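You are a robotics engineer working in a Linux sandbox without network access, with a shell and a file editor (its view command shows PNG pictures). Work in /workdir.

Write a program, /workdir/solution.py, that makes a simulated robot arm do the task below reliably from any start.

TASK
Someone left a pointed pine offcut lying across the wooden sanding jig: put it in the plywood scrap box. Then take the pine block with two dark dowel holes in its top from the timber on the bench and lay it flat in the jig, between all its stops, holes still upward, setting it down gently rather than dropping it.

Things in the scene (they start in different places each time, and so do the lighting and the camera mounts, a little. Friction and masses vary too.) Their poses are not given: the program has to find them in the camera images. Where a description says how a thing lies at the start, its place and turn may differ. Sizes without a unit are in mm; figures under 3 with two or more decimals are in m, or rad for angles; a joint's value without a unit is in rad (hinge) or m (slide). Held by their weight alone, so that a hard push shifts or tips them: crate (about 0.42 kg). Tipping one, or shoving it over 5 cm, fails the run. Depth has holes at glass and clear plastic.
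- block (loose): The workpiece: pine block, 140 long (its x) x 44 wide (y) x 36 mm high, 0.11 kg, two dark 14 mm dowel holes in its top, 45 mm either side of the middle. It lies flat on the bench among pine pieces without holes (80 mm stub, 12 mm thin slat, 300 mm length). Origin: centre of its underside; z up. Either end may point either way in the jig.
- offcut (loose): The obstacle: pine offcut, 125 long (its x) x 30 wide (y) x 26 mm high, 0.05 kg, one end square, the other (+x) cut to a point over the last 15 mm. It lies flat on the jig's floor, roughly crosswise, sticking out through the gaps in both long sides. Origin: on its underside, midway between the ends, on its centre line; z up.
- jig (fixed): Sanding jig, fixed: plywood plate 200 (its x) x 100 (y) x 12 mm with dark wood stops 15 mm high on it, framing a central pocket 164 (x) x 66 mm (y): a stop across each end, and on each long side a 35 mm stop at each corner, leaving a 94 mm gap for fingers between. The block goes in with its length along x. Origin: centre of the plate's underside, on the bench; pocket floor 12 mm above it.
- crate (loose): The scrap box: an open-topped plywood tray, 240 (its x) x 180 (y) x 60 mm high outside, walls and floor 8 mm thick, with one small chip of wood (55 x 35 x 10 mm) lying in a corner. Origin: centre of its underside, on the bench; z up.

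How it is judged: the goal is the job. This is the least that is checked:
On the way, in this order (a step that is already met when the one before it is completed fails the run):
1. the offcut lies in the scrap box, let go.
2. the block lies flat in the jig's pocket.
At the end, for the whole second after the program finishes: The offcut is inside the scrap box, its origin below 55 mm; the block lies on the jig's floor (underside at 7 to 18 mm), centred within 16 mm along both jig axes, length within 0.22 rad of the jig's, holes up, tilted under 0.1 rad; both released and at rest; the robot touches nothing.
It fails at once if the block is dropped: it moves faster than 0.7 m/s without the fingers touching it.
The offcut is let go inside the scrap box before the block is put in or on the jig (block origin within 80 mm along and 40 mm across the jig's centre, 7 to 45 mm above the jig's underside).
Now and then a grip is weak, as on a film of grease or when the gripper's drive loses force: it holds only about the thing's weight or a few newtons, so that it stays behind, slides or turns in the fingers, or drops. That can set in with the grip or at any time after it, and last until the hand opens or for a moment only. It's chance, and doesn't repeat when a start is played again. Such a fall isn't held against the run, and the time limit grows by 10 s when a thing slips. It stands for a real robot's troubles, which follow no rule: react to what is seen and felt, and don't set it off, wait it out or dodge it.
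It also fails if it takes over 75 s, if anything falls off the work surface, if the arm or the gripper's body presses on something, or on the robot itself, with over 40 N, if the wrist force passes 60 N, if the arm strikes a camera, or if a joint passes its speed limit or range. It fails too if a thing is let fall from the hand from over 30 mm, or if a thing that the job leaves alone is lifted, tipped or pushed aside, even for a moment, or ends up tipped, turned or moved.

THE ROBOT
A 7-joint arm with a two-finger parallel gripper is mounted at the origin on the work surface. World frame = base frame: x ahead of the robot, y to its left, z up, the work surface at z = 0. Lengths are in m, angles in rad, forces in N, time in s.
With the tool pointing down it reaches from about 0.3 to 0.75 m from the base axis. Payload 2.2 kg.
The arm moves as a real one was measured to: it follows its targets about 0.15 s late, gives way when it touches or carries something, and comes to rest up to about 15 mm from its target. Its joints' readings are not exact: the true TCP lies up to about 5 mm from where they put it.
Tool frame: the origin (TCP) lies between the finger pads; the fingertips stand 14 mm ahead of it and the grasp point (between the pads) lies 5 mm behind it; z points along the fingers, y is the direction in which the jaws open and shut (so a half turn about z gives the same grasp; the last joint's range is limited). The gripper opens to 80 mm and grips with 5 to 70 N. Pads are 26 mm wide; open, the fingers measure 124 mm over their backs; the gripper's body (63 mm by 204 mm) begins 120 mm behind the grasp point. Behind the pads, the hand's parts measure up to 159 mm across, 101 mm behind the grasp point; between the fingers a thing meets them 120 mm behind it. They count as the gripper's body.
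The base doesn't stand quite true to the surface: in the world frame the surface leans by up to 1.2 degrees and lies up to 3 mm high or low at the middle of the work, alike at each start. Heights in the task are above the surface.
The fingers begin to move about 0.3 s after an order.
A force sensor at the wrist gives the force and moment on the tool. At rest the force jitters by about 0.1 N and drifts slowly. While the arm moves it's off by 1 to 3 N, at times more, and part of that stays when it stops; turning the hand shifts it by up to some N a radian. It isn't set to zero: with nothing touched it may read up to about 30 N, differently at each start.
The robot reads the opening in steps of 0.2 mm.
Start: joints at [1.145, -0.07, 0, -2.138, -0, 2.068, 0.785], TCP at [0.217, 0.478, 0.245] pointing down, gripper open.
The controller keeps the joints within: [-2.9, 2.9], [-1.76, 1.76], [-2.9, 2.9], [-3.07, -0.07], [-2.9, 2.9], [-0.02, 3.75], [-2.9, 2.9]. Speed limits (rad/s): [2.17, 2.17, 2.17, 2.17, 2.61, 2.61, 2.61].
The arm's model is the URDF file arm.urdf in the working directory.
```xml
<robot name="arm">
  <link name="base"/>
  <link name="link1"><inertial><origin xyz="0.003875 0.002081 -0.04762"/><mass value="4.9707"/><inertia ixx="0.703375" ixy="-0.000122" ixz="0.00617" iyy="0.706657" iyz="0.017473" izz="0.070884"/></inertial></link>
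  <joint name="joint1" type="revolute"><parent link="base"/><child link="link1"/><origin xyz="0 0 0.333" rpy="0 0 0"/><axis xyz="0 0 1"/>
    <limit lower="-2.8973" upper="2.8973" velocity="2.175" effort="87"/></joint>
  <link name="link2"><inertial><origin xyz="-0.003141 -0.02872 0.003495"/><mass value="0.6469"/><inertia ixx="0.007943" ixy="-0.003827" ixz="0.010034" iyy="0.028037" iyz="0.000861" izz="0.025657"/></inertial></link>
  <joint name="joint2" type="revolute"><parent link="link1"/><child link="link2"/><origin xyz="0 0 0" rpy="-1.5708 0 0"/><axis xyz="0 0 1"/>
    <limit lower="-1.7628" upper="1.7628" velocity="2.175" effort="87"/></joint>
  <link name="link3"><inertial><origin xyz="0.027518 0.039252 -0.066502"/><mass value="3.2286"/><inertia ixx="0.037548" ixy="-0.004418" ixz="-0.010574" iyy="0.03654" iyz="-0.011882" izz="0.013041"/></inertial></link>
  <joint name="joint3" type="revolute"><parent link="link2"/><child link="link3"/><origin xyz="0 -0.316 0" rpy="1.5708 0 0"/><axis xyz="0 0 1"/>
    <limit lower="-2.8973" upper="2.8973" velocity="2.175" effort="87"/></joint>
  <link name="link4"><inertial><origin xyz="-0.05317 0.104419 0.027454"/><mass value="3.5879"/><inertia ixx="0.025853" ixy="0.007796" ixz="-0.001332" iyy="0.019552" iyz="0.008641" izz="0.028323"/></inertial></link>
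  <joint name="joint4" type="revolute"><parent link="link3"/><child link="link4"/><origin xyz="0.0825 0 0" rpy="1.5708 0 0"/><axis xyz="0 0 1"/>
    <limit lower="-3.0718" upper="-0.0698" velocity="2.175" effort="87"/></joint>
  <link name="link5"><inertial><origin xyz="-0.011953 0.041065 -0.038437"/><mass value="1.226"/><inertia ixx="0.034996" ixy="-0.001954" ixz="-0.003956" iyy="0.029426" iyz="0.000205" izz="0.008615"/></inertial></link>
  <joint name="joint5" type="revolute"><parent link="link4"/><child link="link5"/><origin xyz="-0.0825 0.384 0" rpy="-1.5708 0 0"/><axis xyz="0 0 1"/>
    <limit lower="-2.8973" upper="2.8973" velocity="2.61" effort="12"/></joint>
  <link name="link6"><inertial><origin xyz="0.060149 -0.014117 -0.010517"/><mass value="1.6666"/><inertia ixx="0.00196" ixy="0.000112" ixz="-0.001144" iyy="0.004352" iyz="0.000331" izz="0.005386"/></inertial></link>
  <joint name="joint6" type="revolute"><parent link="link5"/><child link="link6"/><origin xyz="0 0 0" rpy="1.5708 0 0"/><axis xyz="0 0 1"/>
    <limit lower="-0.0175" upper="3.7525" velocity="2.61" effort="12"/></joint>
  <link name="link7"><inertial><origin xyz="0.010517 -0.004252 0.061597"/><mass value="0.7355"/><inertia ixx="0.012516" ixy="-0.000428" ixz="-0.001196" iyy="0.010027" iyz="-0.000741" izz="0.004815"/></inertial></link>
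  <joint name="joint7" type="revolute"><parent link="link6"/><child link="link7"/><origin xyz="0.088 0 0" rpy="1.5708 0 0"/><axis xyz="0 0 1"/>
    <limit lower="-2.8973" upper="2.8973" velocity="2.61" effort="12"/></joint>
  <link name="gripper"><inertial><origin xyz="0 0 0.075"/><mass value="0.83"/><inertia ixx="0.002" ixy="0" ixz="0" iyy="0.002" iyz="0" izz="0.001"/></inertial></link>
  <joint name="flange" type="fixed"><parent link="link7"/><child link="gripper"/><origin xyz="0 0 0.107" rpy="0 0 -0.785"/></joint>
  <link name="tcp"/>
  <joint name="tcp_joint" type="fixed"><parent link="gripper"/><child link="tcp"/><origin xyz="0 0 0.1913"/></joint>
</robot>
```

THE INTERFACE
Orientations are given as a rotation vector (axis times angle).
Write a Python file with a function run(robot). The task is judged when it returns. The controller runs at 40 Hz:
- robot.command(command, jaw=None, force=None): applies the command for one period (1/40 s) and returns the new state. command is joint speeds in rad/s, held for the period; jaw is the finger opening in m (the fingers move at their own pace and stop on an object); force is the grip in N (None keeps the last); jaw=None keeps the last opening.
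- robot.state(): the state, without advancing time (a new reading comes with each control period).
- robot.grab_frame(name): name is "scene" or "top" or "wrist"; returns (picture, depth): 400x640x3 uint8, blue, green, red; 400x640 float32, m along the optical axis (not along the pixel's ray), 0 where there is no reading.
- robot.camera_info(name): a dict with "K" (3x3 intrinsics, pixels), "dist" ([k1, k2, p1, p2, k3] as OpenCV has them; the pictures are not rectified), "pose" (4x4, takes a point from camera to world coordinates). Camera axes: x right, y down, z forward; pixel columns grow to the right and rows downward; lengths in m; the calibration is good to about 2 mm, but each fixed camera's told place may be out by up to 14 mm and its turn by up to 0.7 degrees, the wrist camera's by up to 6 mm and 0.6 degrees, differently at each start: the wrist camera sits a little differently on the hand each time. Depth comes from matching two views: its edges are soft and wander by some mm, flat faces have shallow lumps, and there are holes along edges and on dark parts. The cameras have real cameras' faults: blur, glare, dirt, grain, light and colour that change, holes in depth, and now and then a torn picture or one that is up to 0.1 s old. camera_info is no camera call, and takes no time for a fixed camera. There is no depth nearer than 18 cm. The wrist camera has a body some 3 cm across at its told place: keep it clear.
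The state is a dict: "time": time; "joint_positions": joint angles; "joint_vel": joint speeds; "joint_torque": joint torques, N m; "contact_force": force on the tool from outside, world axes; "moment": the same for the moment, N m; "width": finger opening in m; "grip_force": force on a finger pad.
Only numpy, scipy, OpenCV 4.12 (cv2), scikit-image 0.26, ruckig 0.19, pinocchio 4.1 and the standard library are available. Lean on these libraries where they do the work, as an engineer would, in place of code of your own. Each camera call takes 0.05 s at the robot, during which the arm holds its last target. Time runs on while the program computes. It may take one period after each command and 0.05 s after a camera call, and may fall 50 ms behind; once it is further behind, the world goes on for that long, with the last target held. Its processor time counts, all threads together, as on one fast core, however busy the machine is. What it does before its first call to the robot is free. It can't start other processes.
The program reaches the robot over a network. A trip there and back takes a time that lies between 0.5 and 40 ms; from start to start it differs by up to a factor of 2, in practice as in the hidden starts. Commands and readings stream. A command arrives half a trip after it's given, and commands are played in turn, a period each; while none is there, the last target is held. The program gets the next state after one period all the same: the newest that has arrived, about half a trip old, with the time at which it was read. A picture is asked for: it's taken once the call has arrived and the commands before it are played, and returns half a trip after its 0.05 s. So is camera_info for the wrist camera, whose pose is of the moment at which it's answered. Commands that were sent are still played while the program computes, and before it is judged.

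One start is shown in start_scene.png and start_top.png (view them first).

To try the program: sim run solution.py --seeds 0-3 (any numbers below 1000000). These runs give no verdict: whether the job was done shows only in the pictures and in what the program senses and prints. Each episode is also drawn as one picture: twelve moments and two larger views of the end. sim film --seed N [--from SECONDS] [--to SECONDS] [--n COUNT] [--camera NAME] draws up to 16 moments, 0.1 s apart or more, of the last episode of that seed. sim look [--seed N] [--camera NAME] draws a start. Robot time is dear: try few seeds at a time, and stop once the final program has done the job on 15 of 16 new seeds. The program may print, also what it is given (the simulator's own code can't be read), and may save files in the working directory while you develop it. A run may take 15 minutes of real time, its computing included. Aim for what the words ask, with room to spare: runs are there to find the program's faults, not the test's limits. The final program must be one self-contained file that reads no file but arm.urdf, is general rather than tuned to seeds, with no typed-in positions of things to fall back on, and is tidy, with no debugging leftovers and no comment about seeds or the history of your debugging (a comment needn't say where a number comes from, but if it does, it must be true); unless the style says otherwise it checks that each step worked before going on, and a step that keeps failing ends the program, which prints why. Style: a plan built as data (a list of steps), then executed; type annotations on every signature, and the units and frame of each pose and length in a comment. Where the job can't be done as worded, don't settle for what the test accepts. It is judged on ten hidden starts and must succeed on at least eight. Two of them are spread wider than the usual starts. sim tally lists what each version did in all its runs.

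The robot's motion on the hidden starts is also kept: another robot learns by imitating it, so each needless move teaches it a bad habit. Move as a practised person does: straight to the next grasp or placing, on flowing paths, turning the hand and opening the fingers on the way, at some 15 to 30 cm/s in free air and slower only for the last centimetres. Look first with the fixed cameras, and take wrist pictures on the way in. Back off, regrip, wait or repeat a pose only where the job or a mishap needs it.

View /workdir/start_scene.png

View /workdir/start_top.png

```bash
cd /workdir; ls -la; sim --help; nproc; python3 --version; cat arm.urdf | head -5
```

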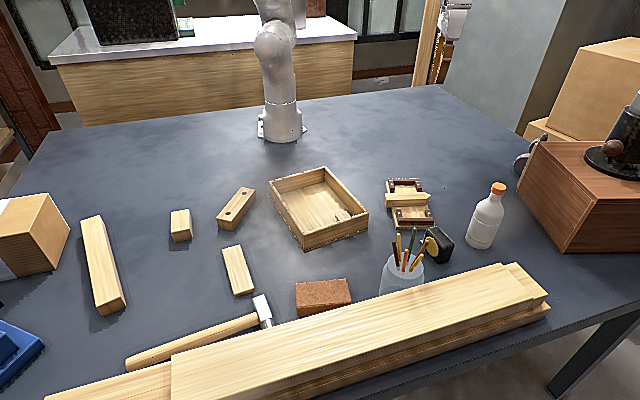

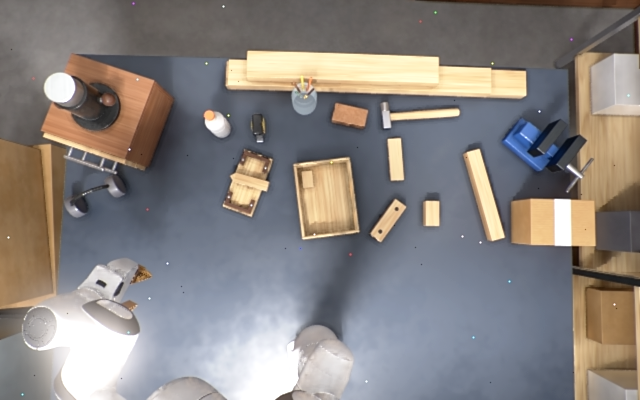

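```text
total 712
drwxr-xr-x  3 agent agent   4096 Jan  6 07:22 .
drwxr-xr-x 23 root  root    4096 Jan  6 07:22 ..
-rw-r--r--  1 agent agent   3568 Jan  1  1970 arm.urdf
drwxr-xr-x  2 agent agent   4096 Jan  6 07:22 pics
-rw-r--r--  1 agent agent 437529 Jan  1  1970 start_scene.png
-rw-r--r--  1 agent agent 273915 Jan  1  1970 start_top.png
usage: sim [-h] {run,look,film,tally} ...

positional arguments:
  {run,look,film,tally}

options:
  -h, --help            show this help message and exit
4
Python 3.13.15
<robot name="arm">
  <link name="base"/>
  <link name="link1"><inertial><origin xyz="0.003875 0.002081 -0.04762"/><mass value="4.9707"/><inertia ixx="0.703375" ixy="-0.000122" ixz="0.00617" iyy="0.706657" iyz="0.017473" izz="0.070884"/></inertial></link>
  <joint name="joint1" type="revolute"><parent link="base"/><child link="link1"/><origin xyz="0 0 0.333" rpy="0 0 0"/><axis xyz="0 0 1"/>
    <limit lower="-2.8973" upper="2.8973" velocity="2.175" effort="87"/></joint>
```

```bash
cd /workdir; sim run --help; sim look --help; sim film --help; sim tally; ls pics; for s in 1 2 3 4 5 6; do sim look --seed $s --camera top; done
```

```text
usage: sim run [-h] [--seeds SEEDS] [--film] program

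positional arguments:
  program

options:
  -h, --help     show this help message and exit
  --seeds SEEDS
  --film
usage: sim look [-h] [--seed SEED] [--camera CAMERA]

options:
  -h, --help       show this help message and exit
  --seed SEED
  --camera CAMERA
usage: sim film [-h] [--seed SEED] [--from START] [--to STOP] [--n N]
                [--camera CAMERA]

options:
  -h, --help       show this help message and exit
  --seed SEED
  --from START
  --to STOP
  --n N
  --camera CAMERA
no runs yet
picture: /workdir/pics/look_1.png
picture: /workdir/pics/look_2.png
picture: /workdir/pics/look_3.png
picture: /workdir/pics/look_4.png
picture: /workdir/pics/look_5.png
picture: /workdir/pics/look_6.png
```

```bash
cd /workdir; python3 -c "
import cv2,numpy as np
im=[cv2.imread(f'pics/look_{i}.png') for i in range(1,7)]
print(im[0].shape)
cv2.imwrite('pics/m.png',np.vstack([np.hstack(im[i:i+2]) for i in (0,2,4)]))"
```

View /workdir/pics/m.png

```text
(400, 640, 3)
```

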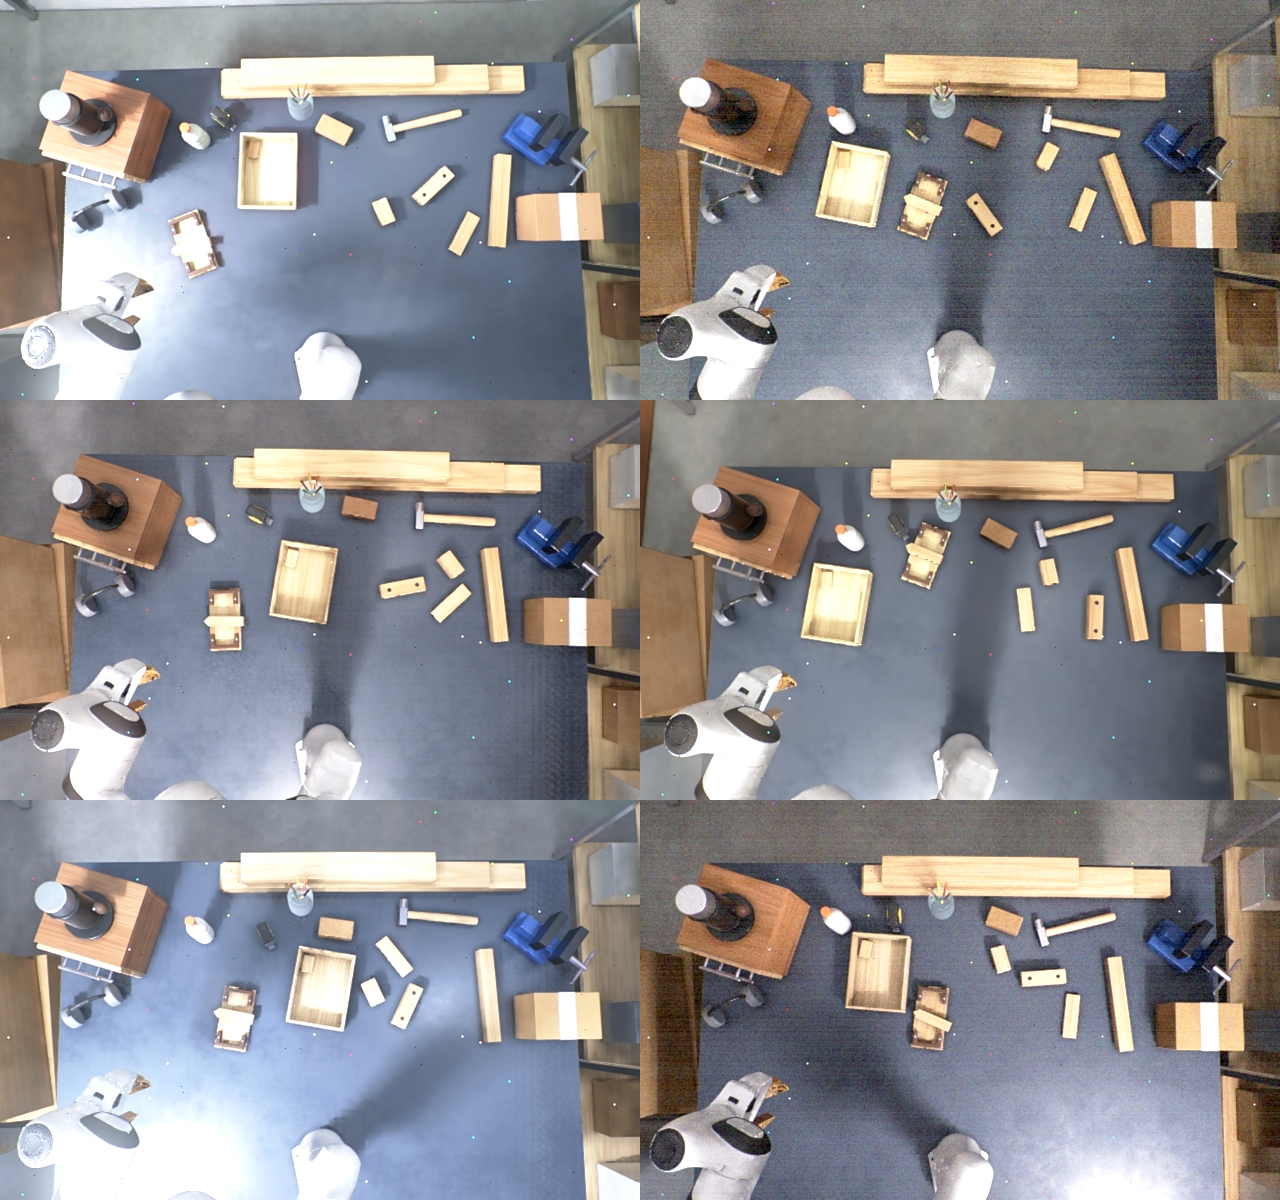

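```bash
cd /workdir; mkdir -p dev data; cat > dev/cap.py <<'E'
import numpy as np, pickle, os, glob
def run(robot):
    out={'state':robot.state()}
    for n in ('top','scene','wrist'):
        out[n]=[robot.grab_frame(n) for _ in range(3 if n!='wrist' else 1)]
        out[n+'_info']=robot.camera_info(n)
    k=len(glob.glob('/workdir/data/cap_*.pkl'))
    import time
    f=f'/workdir/data/cap_{k}_{os.getpid()}.pkl'
    pickle.dump(out,open(f,'wb'))
    print(f, out['state'], robot.state()['time'])
    for n in ('top','scene','wrist'): print(n,out[n+'_info'])
E
time sim run dev/cap.py --seeds 1-1; ls data pics
```

```text
seed 1: ran (1.67 s)
  peaks (forces smoothed over 0.04 s; joint_speed as a share of its limit): {'wrist_N': 0.02, 'joint_speed': 0.0}
  printed:
    /workdir/data/cap_0_1290.pkl {'time': 0.0, 'joint_positions': array([ 1.14500009e+00, -7.06806426e-02,  3.11006032e-07, -2.14011760e+00,
            2.47189765e-07,  2.06790137e+00,  7.84999348e-01]), 'joint_vel': array([-6.34131482e-04,  9.66810024e-05,  7.33575603e-04,  5.21719023e-04,
            2.08855641e-04,  5.77282904e-04,  3.57666917e-04]), 'joint_torque': array([ -0.3153942 , -28.07054569,  -0.40102667,  23.022534  ,
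             0.54884497,   2.50833014,   0.0744589 ]), 'contact_force': array([ 0.67927925, -4.78536615, -2.11172442]), 'moment': array([-0.0458305,  0.0091658, -0.0587382]), 'grip_force': 0.0, 'width': 0.080445} 0.375
    top {'K': array([[391.42,   0.  , 319.06],
           [  0.  , 390.97, 198.53],
           [  0.  ,   0.  ,   1.  ]]), 'dist': array([-0.05472,  0.0615 ,  0.0004 ,  0.00075, -0.02051]), 'pose': array([[-0.01996624, -0.99718498,  0.07227348,  0.39580985],
           [-0.99964195,  0.02119881,  0.01632746,  0.00381117],
           [-0.01781361, -0.07192161, -0.9972512 ,  1.26897897],
           [ 0.        ,  0.        ,  0.        ,  1.        ]])}
    scene {'K': array([[343.06666667,   0.        , 319.5       ],
           [  0.        , 343.06666667, 199.5       ],
           [  0.        ,   0.        ,   1.        ]]), 'dist': array([0., 0., 0., 0., 0.]), 'pose': array([[ 0.35579248,  0.56046877, -0.74785458,  1.17620436],
           [ 0.93438478, -0.19761763,  0.29643273, -0.25188583],
           [ 0.01835203, -0.80425247, -0.59400435,  0.57258975],
           [ 0.        ,  0.        ,  0.        ,  1.        ]])}
    wrist {'K': array([[223.16666667,   0.        , 309.96666667],
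           [  0.        , 239.1       , 191.53333333],
           [  0.        ,   0.        ,   1.        ]]), 'dist': array([0., 0., 0., 0., 0.]), 'pose': array([[ 0.91068344, -0.3974897 , -0.11250602,  0.26430482],
           [-0.4131035 , -0.87696955, -0.2454993 ,  0.54226593],
           [-0.0010809 ,  0.27004878, -0.96284604,  0.41676067],
           [ 0.        ,  0.        ,  0.        ,  1.        ]])}
1 run
data:
cap_0_1290.pkl

pics:
look_1.png
look_2.png
look_3.png
look_4.png
look_5.png
look_6.png
m.png

real	0m7.889s
user	0m0.037s
sys	0m0.015s
```

```bash
cd /workdir; sed -i '/print(n,out/d; s/print(f, out.*/print(f)/' dev/cap.py; for s in 2 3 4 5 6 7 8 9 10 11 12; do sim run dev/cap.py --seeds $s | grep pkl; done; ls data
cat > dev/v.py <<'E'
import pickle,glob,cv2,numpy as np
d=pickle.load(open(glob.glob('data/cap_0_*')[0],'rb'))
rows=[]
for n in ('top','scene','wrist'):
    im,dp=d[n][0]; I=d[n+'_info']
    v,u=np.mgrid[:400,:640]
    p=cv2.undistortPoints(np.stack([u,v],-1).reshape(-1,1,2).astype(np.float32),I['K'],I['dist']).reshape(400,640,2)
    P=np.dstack([p*dp[...,None],dp])@I['pose'][:3,:3].T+I['pose'][:3,3]
    h=cv2.applyColorMap(np.clip((P[...,2]+.02)/.1*255,0,255).astype(np.uint8),cv2.COLORMAP_TURBO); h[dp==0]=0
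    rows.append(np.hstack([im,h]))
cv2.imwrite('pics/m.png',np.vstack(rows))
E
python3 dev/v.py
```

View /workdir/pics/m.png

```text
    /workdir/data/cap_1_1721.pkl
    /workdir/data/cap_2_2085.pkl
    /workdir/data/cap_3_2449.pkl
    /workdir/data/cap_4_2813.pkl
    /workdir/data/cap_5_3227.pkl
    /workdir/data/cap_6_3591.pkl
    /workdir/data/cap_7_3955.pkl
    /workdir/data/cap_8_4319.pkl
    /workdir/data/cap_9_4683.pkl
    /workdir/data/cap_10_5047.pkl
    /workdir/data/cap_11_5411.pkl
cap_0_1290.pkl
cap_10_5047.pkl
cap_11_5411.pkl
cap_1_1721.pkl
cap_2_2085.pkl
cap_3_2449.pkl
cap_4_2813.pkl
cap_5_3227.pkl
cap_6_3591.pkl
cap_7_3955.pkl
cap_8_4319.pkl
cap_9_4683.pkl
```

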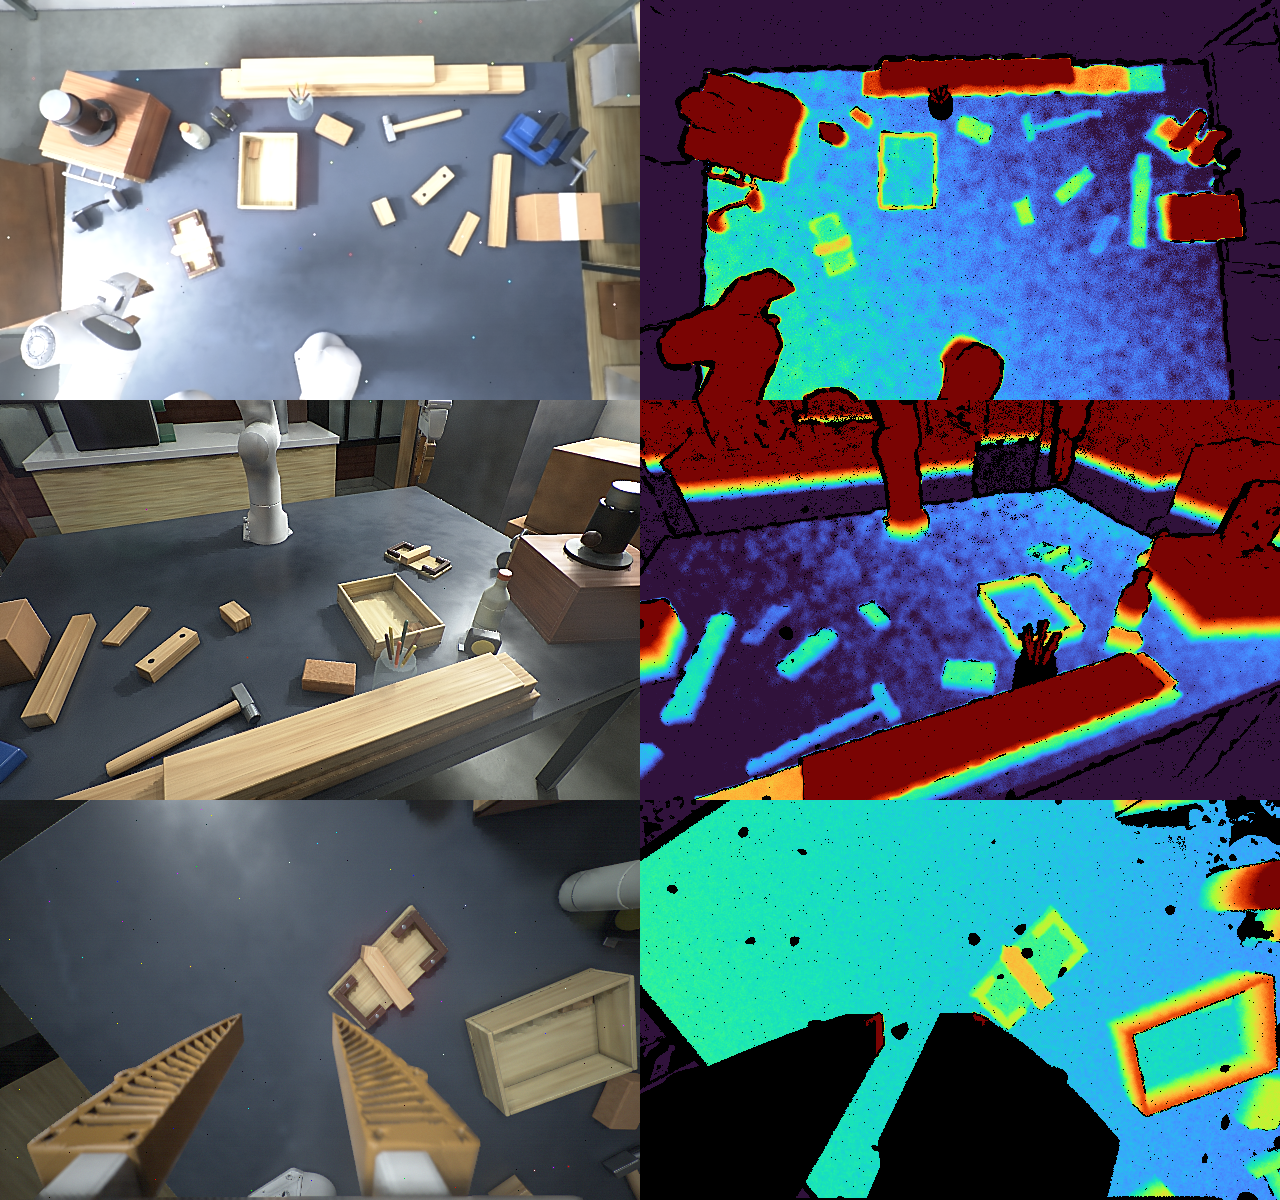

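```bash
cd /workdir; cat > dev/v.py <<'E'
import pickle,glob,cv2,numpy as np, pinocchio as pin
np.set_printoptions(precision=4,suppress=True,linewidth=150)
m=pin.buildModelFromUrdf('arm.urdf');D=m.createData()
def cloud(dp,I):
    v,u=np.mgrid[:400,:640]
    p=cv2.undistortPoints(np.stack([u,v],-1).reshape(-1,1,2).astype(np.float32),I['K'],I['dist']).reshape(400,640,2)
    return np.dstack([p*dp[...,None],dp])@I['pose'][:3,:3].T+I['pose'][:3,3]
def plane(P,ok):
    Q=P[ok&(abs(P[...,2])<.04)&(P[...,0]>.1)&(P[...,0]<.8)&(abs(P[...,1])<.6)]
    A=np.c_[Q[:,0]-.5,Q[:,1],np.ones(len(Q))];w=np.ones(len(Q),bool)
    for t in (.015,.008,.006,.005,.005):
        c=np.linalg.lstsq(A[w],Q[w,2],rcond=None)[0]; w=abs(A@c-Q[:,2])<t
    return c,(A@c-Q[:,2])[w].std()
T=[]
for k in range(12):
    d=pickle.load(open(glob.glob(f'data/cap_{k}_*')[0],'rb'))
    pin.framesForwardKinematics(m,D,d['state']['joint_positions'])
    X=np.linalg.inv(D.oMf[m.getFrameId('tcp')].homogeneous)@d['wrist_info']['pose']
    if k<2: print(X)
    s=''
    for n in ('top','scene','wrist'):
        dp=d[n][0][1]
        if n=='top':
            st=np.array([f[1] for f in d[n]]); dp=st.sum(0)/np.maximum((st>0).sum(0),1)
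        P=cloud(dp,d[n+'_info']); c,sd=plane(P,dp>0); s+=f'{c} {sd:.4f} '
        if n=='top':
            h=P[...,2]-c[0]*(P[...,0]-.5)-c[1]*P[...,1]-c[2]
            h=cv2.applyColorMap(np.clip((h+.01)/.08*255,0,255).astype(np.uint8),cv2.COLORMAP_TURBO); h[dp==0]=0
            T.append(np.hstack([d[n][0][0][70:310,130:550],h[70:310,130:550]]))
            ok=(st>0).all(0)&(abs(P[...,2])<.03); s+=f'fd{np.std((st[0]-st[1])[ok]):.4f} '
    print(k,s,X[:3,3])
cv2.imwrite('pics/m.png',np.vstack([np.hstack(T[i:i+2]) for i in range(0,12,2)]))
E
python3 dev/v.py
```

View /workdir/pics/m.png

```text
[[-0.0001 -0.9633 -0.2686  0.0785]
 [ 1.      0.0002 -0.0011  0.0167]
 [ 0.0011 -0.2686  0.9633 -0.1725]
 [ 0.      0.      0.      1.    ]]
0 [-0.0107  0.0209 -0.0039] 0.0022 fd0.0044 [-0.0054  0.0166 -0.0129] 0.0020 [-0.0124  0.0057  0.0031] 0.0012  [ 0.0785  0.0167 -0.1725]
[[-0.0001 -0.9633 -0.2686  0.0785]
 [ 1.      0.0002 -0.0011  0.0167]
 [ 0.0011 -0.2686  0.9633 -0.1725]
 [ 0.      0.      0.      1.    ]]
1 [-0.0034  0.0131  0.0122] 0.0022 fd0.0043 [-0.0075  0.0217 -0.0048] 0.0020 [-0.0047  0.0052  0.0023] 0.0012  [ 0.0785  0.0167 -0.1725]
2 [-0.0105  0.002   0.0066] 0.0022 fd0.0044 [-0.0042  0.0065 -0.007 ] 0.0020 [-0.0147  0.0064  0.0036] 0.0011  [ 0.0785  0.0167 -0.1725]
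3 [-0.0114  0.0107 -0.018 ] 0.0022 fd0.0045 [-0.0134  0.0113  0.009 ] 0.0020 [-0.0124  0.0052 -0.0025] 0.0012  [ 0.0785  0.0167 -0.1725]
4 [-0.0083  0.0106 -0.0087] 0.0021 fd0.0044 [-0.0132  0.0055  0.0038] 0.0020 [-0.009   0.0044  0.0013] 0.0012  [ 0.0785  0.0167 -0.1725]
5 [-0.0059  0.0014  0.0014] 0.0022 fd0.0045 [-0.002   0.0116  0.0002] 0.0020 [-0.0135  0.0054  0.006 ] 0.0012  [ 0.0785  0.0167 -0.1725]
6 [ 0.0012  0.0091 -0.005 ] 0.0022 fd0.0044 [-0.0142  0.0133  0.0006] 0.0020 [-0.0102  0.0002  0.0048] 0.0012  [ 0.0785  0.0167 -0.1725]
7 [-0.0066  0.0096 -0.0005] 0.0022 fd0.0045 [-0.0011  0.0021 -0.0103] 0.0021 [-0.0051  0.0033  0.0058] 0.0012  [ 0.0785  0.0167 -0.1725]
8 [-0.0051  0.0086 -0.0016] 0.0022 fd0.0044 [-0.0039  0.019  -0.0014] 0.0020 [-0.005   0.0113  0.0024] 0.0012  [ 0.0785  0.0167 -0.1725]
9 [-0.0111  0.0195  0.0004] 0.0022 fd0.0044 [-0.0028  0.0157  0.0027] 0.0020 [-0.0141  0.009  -0.0041] 0.0012  [ 0.0785  0.0167 -0.1725]
10 [-0.0147  0.0089 -0.0021] 0.0022 fd0.0044 [-0.0119  0.0075 -0.0021] 0.0020 [-0.0024  0.0014  0.0026] 0.0012  [ 0.0785  0.0167 -0.1725]
11 [-0.0022  0.0177 -0.0044] 0.0022 fd0.0044 [ 0.0009  0.0049 -0.0169] 0.0020 [-0.0142  0.0075  0.0047] 0.0012  [ 0.0785  0.0167 -0.1725]
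```

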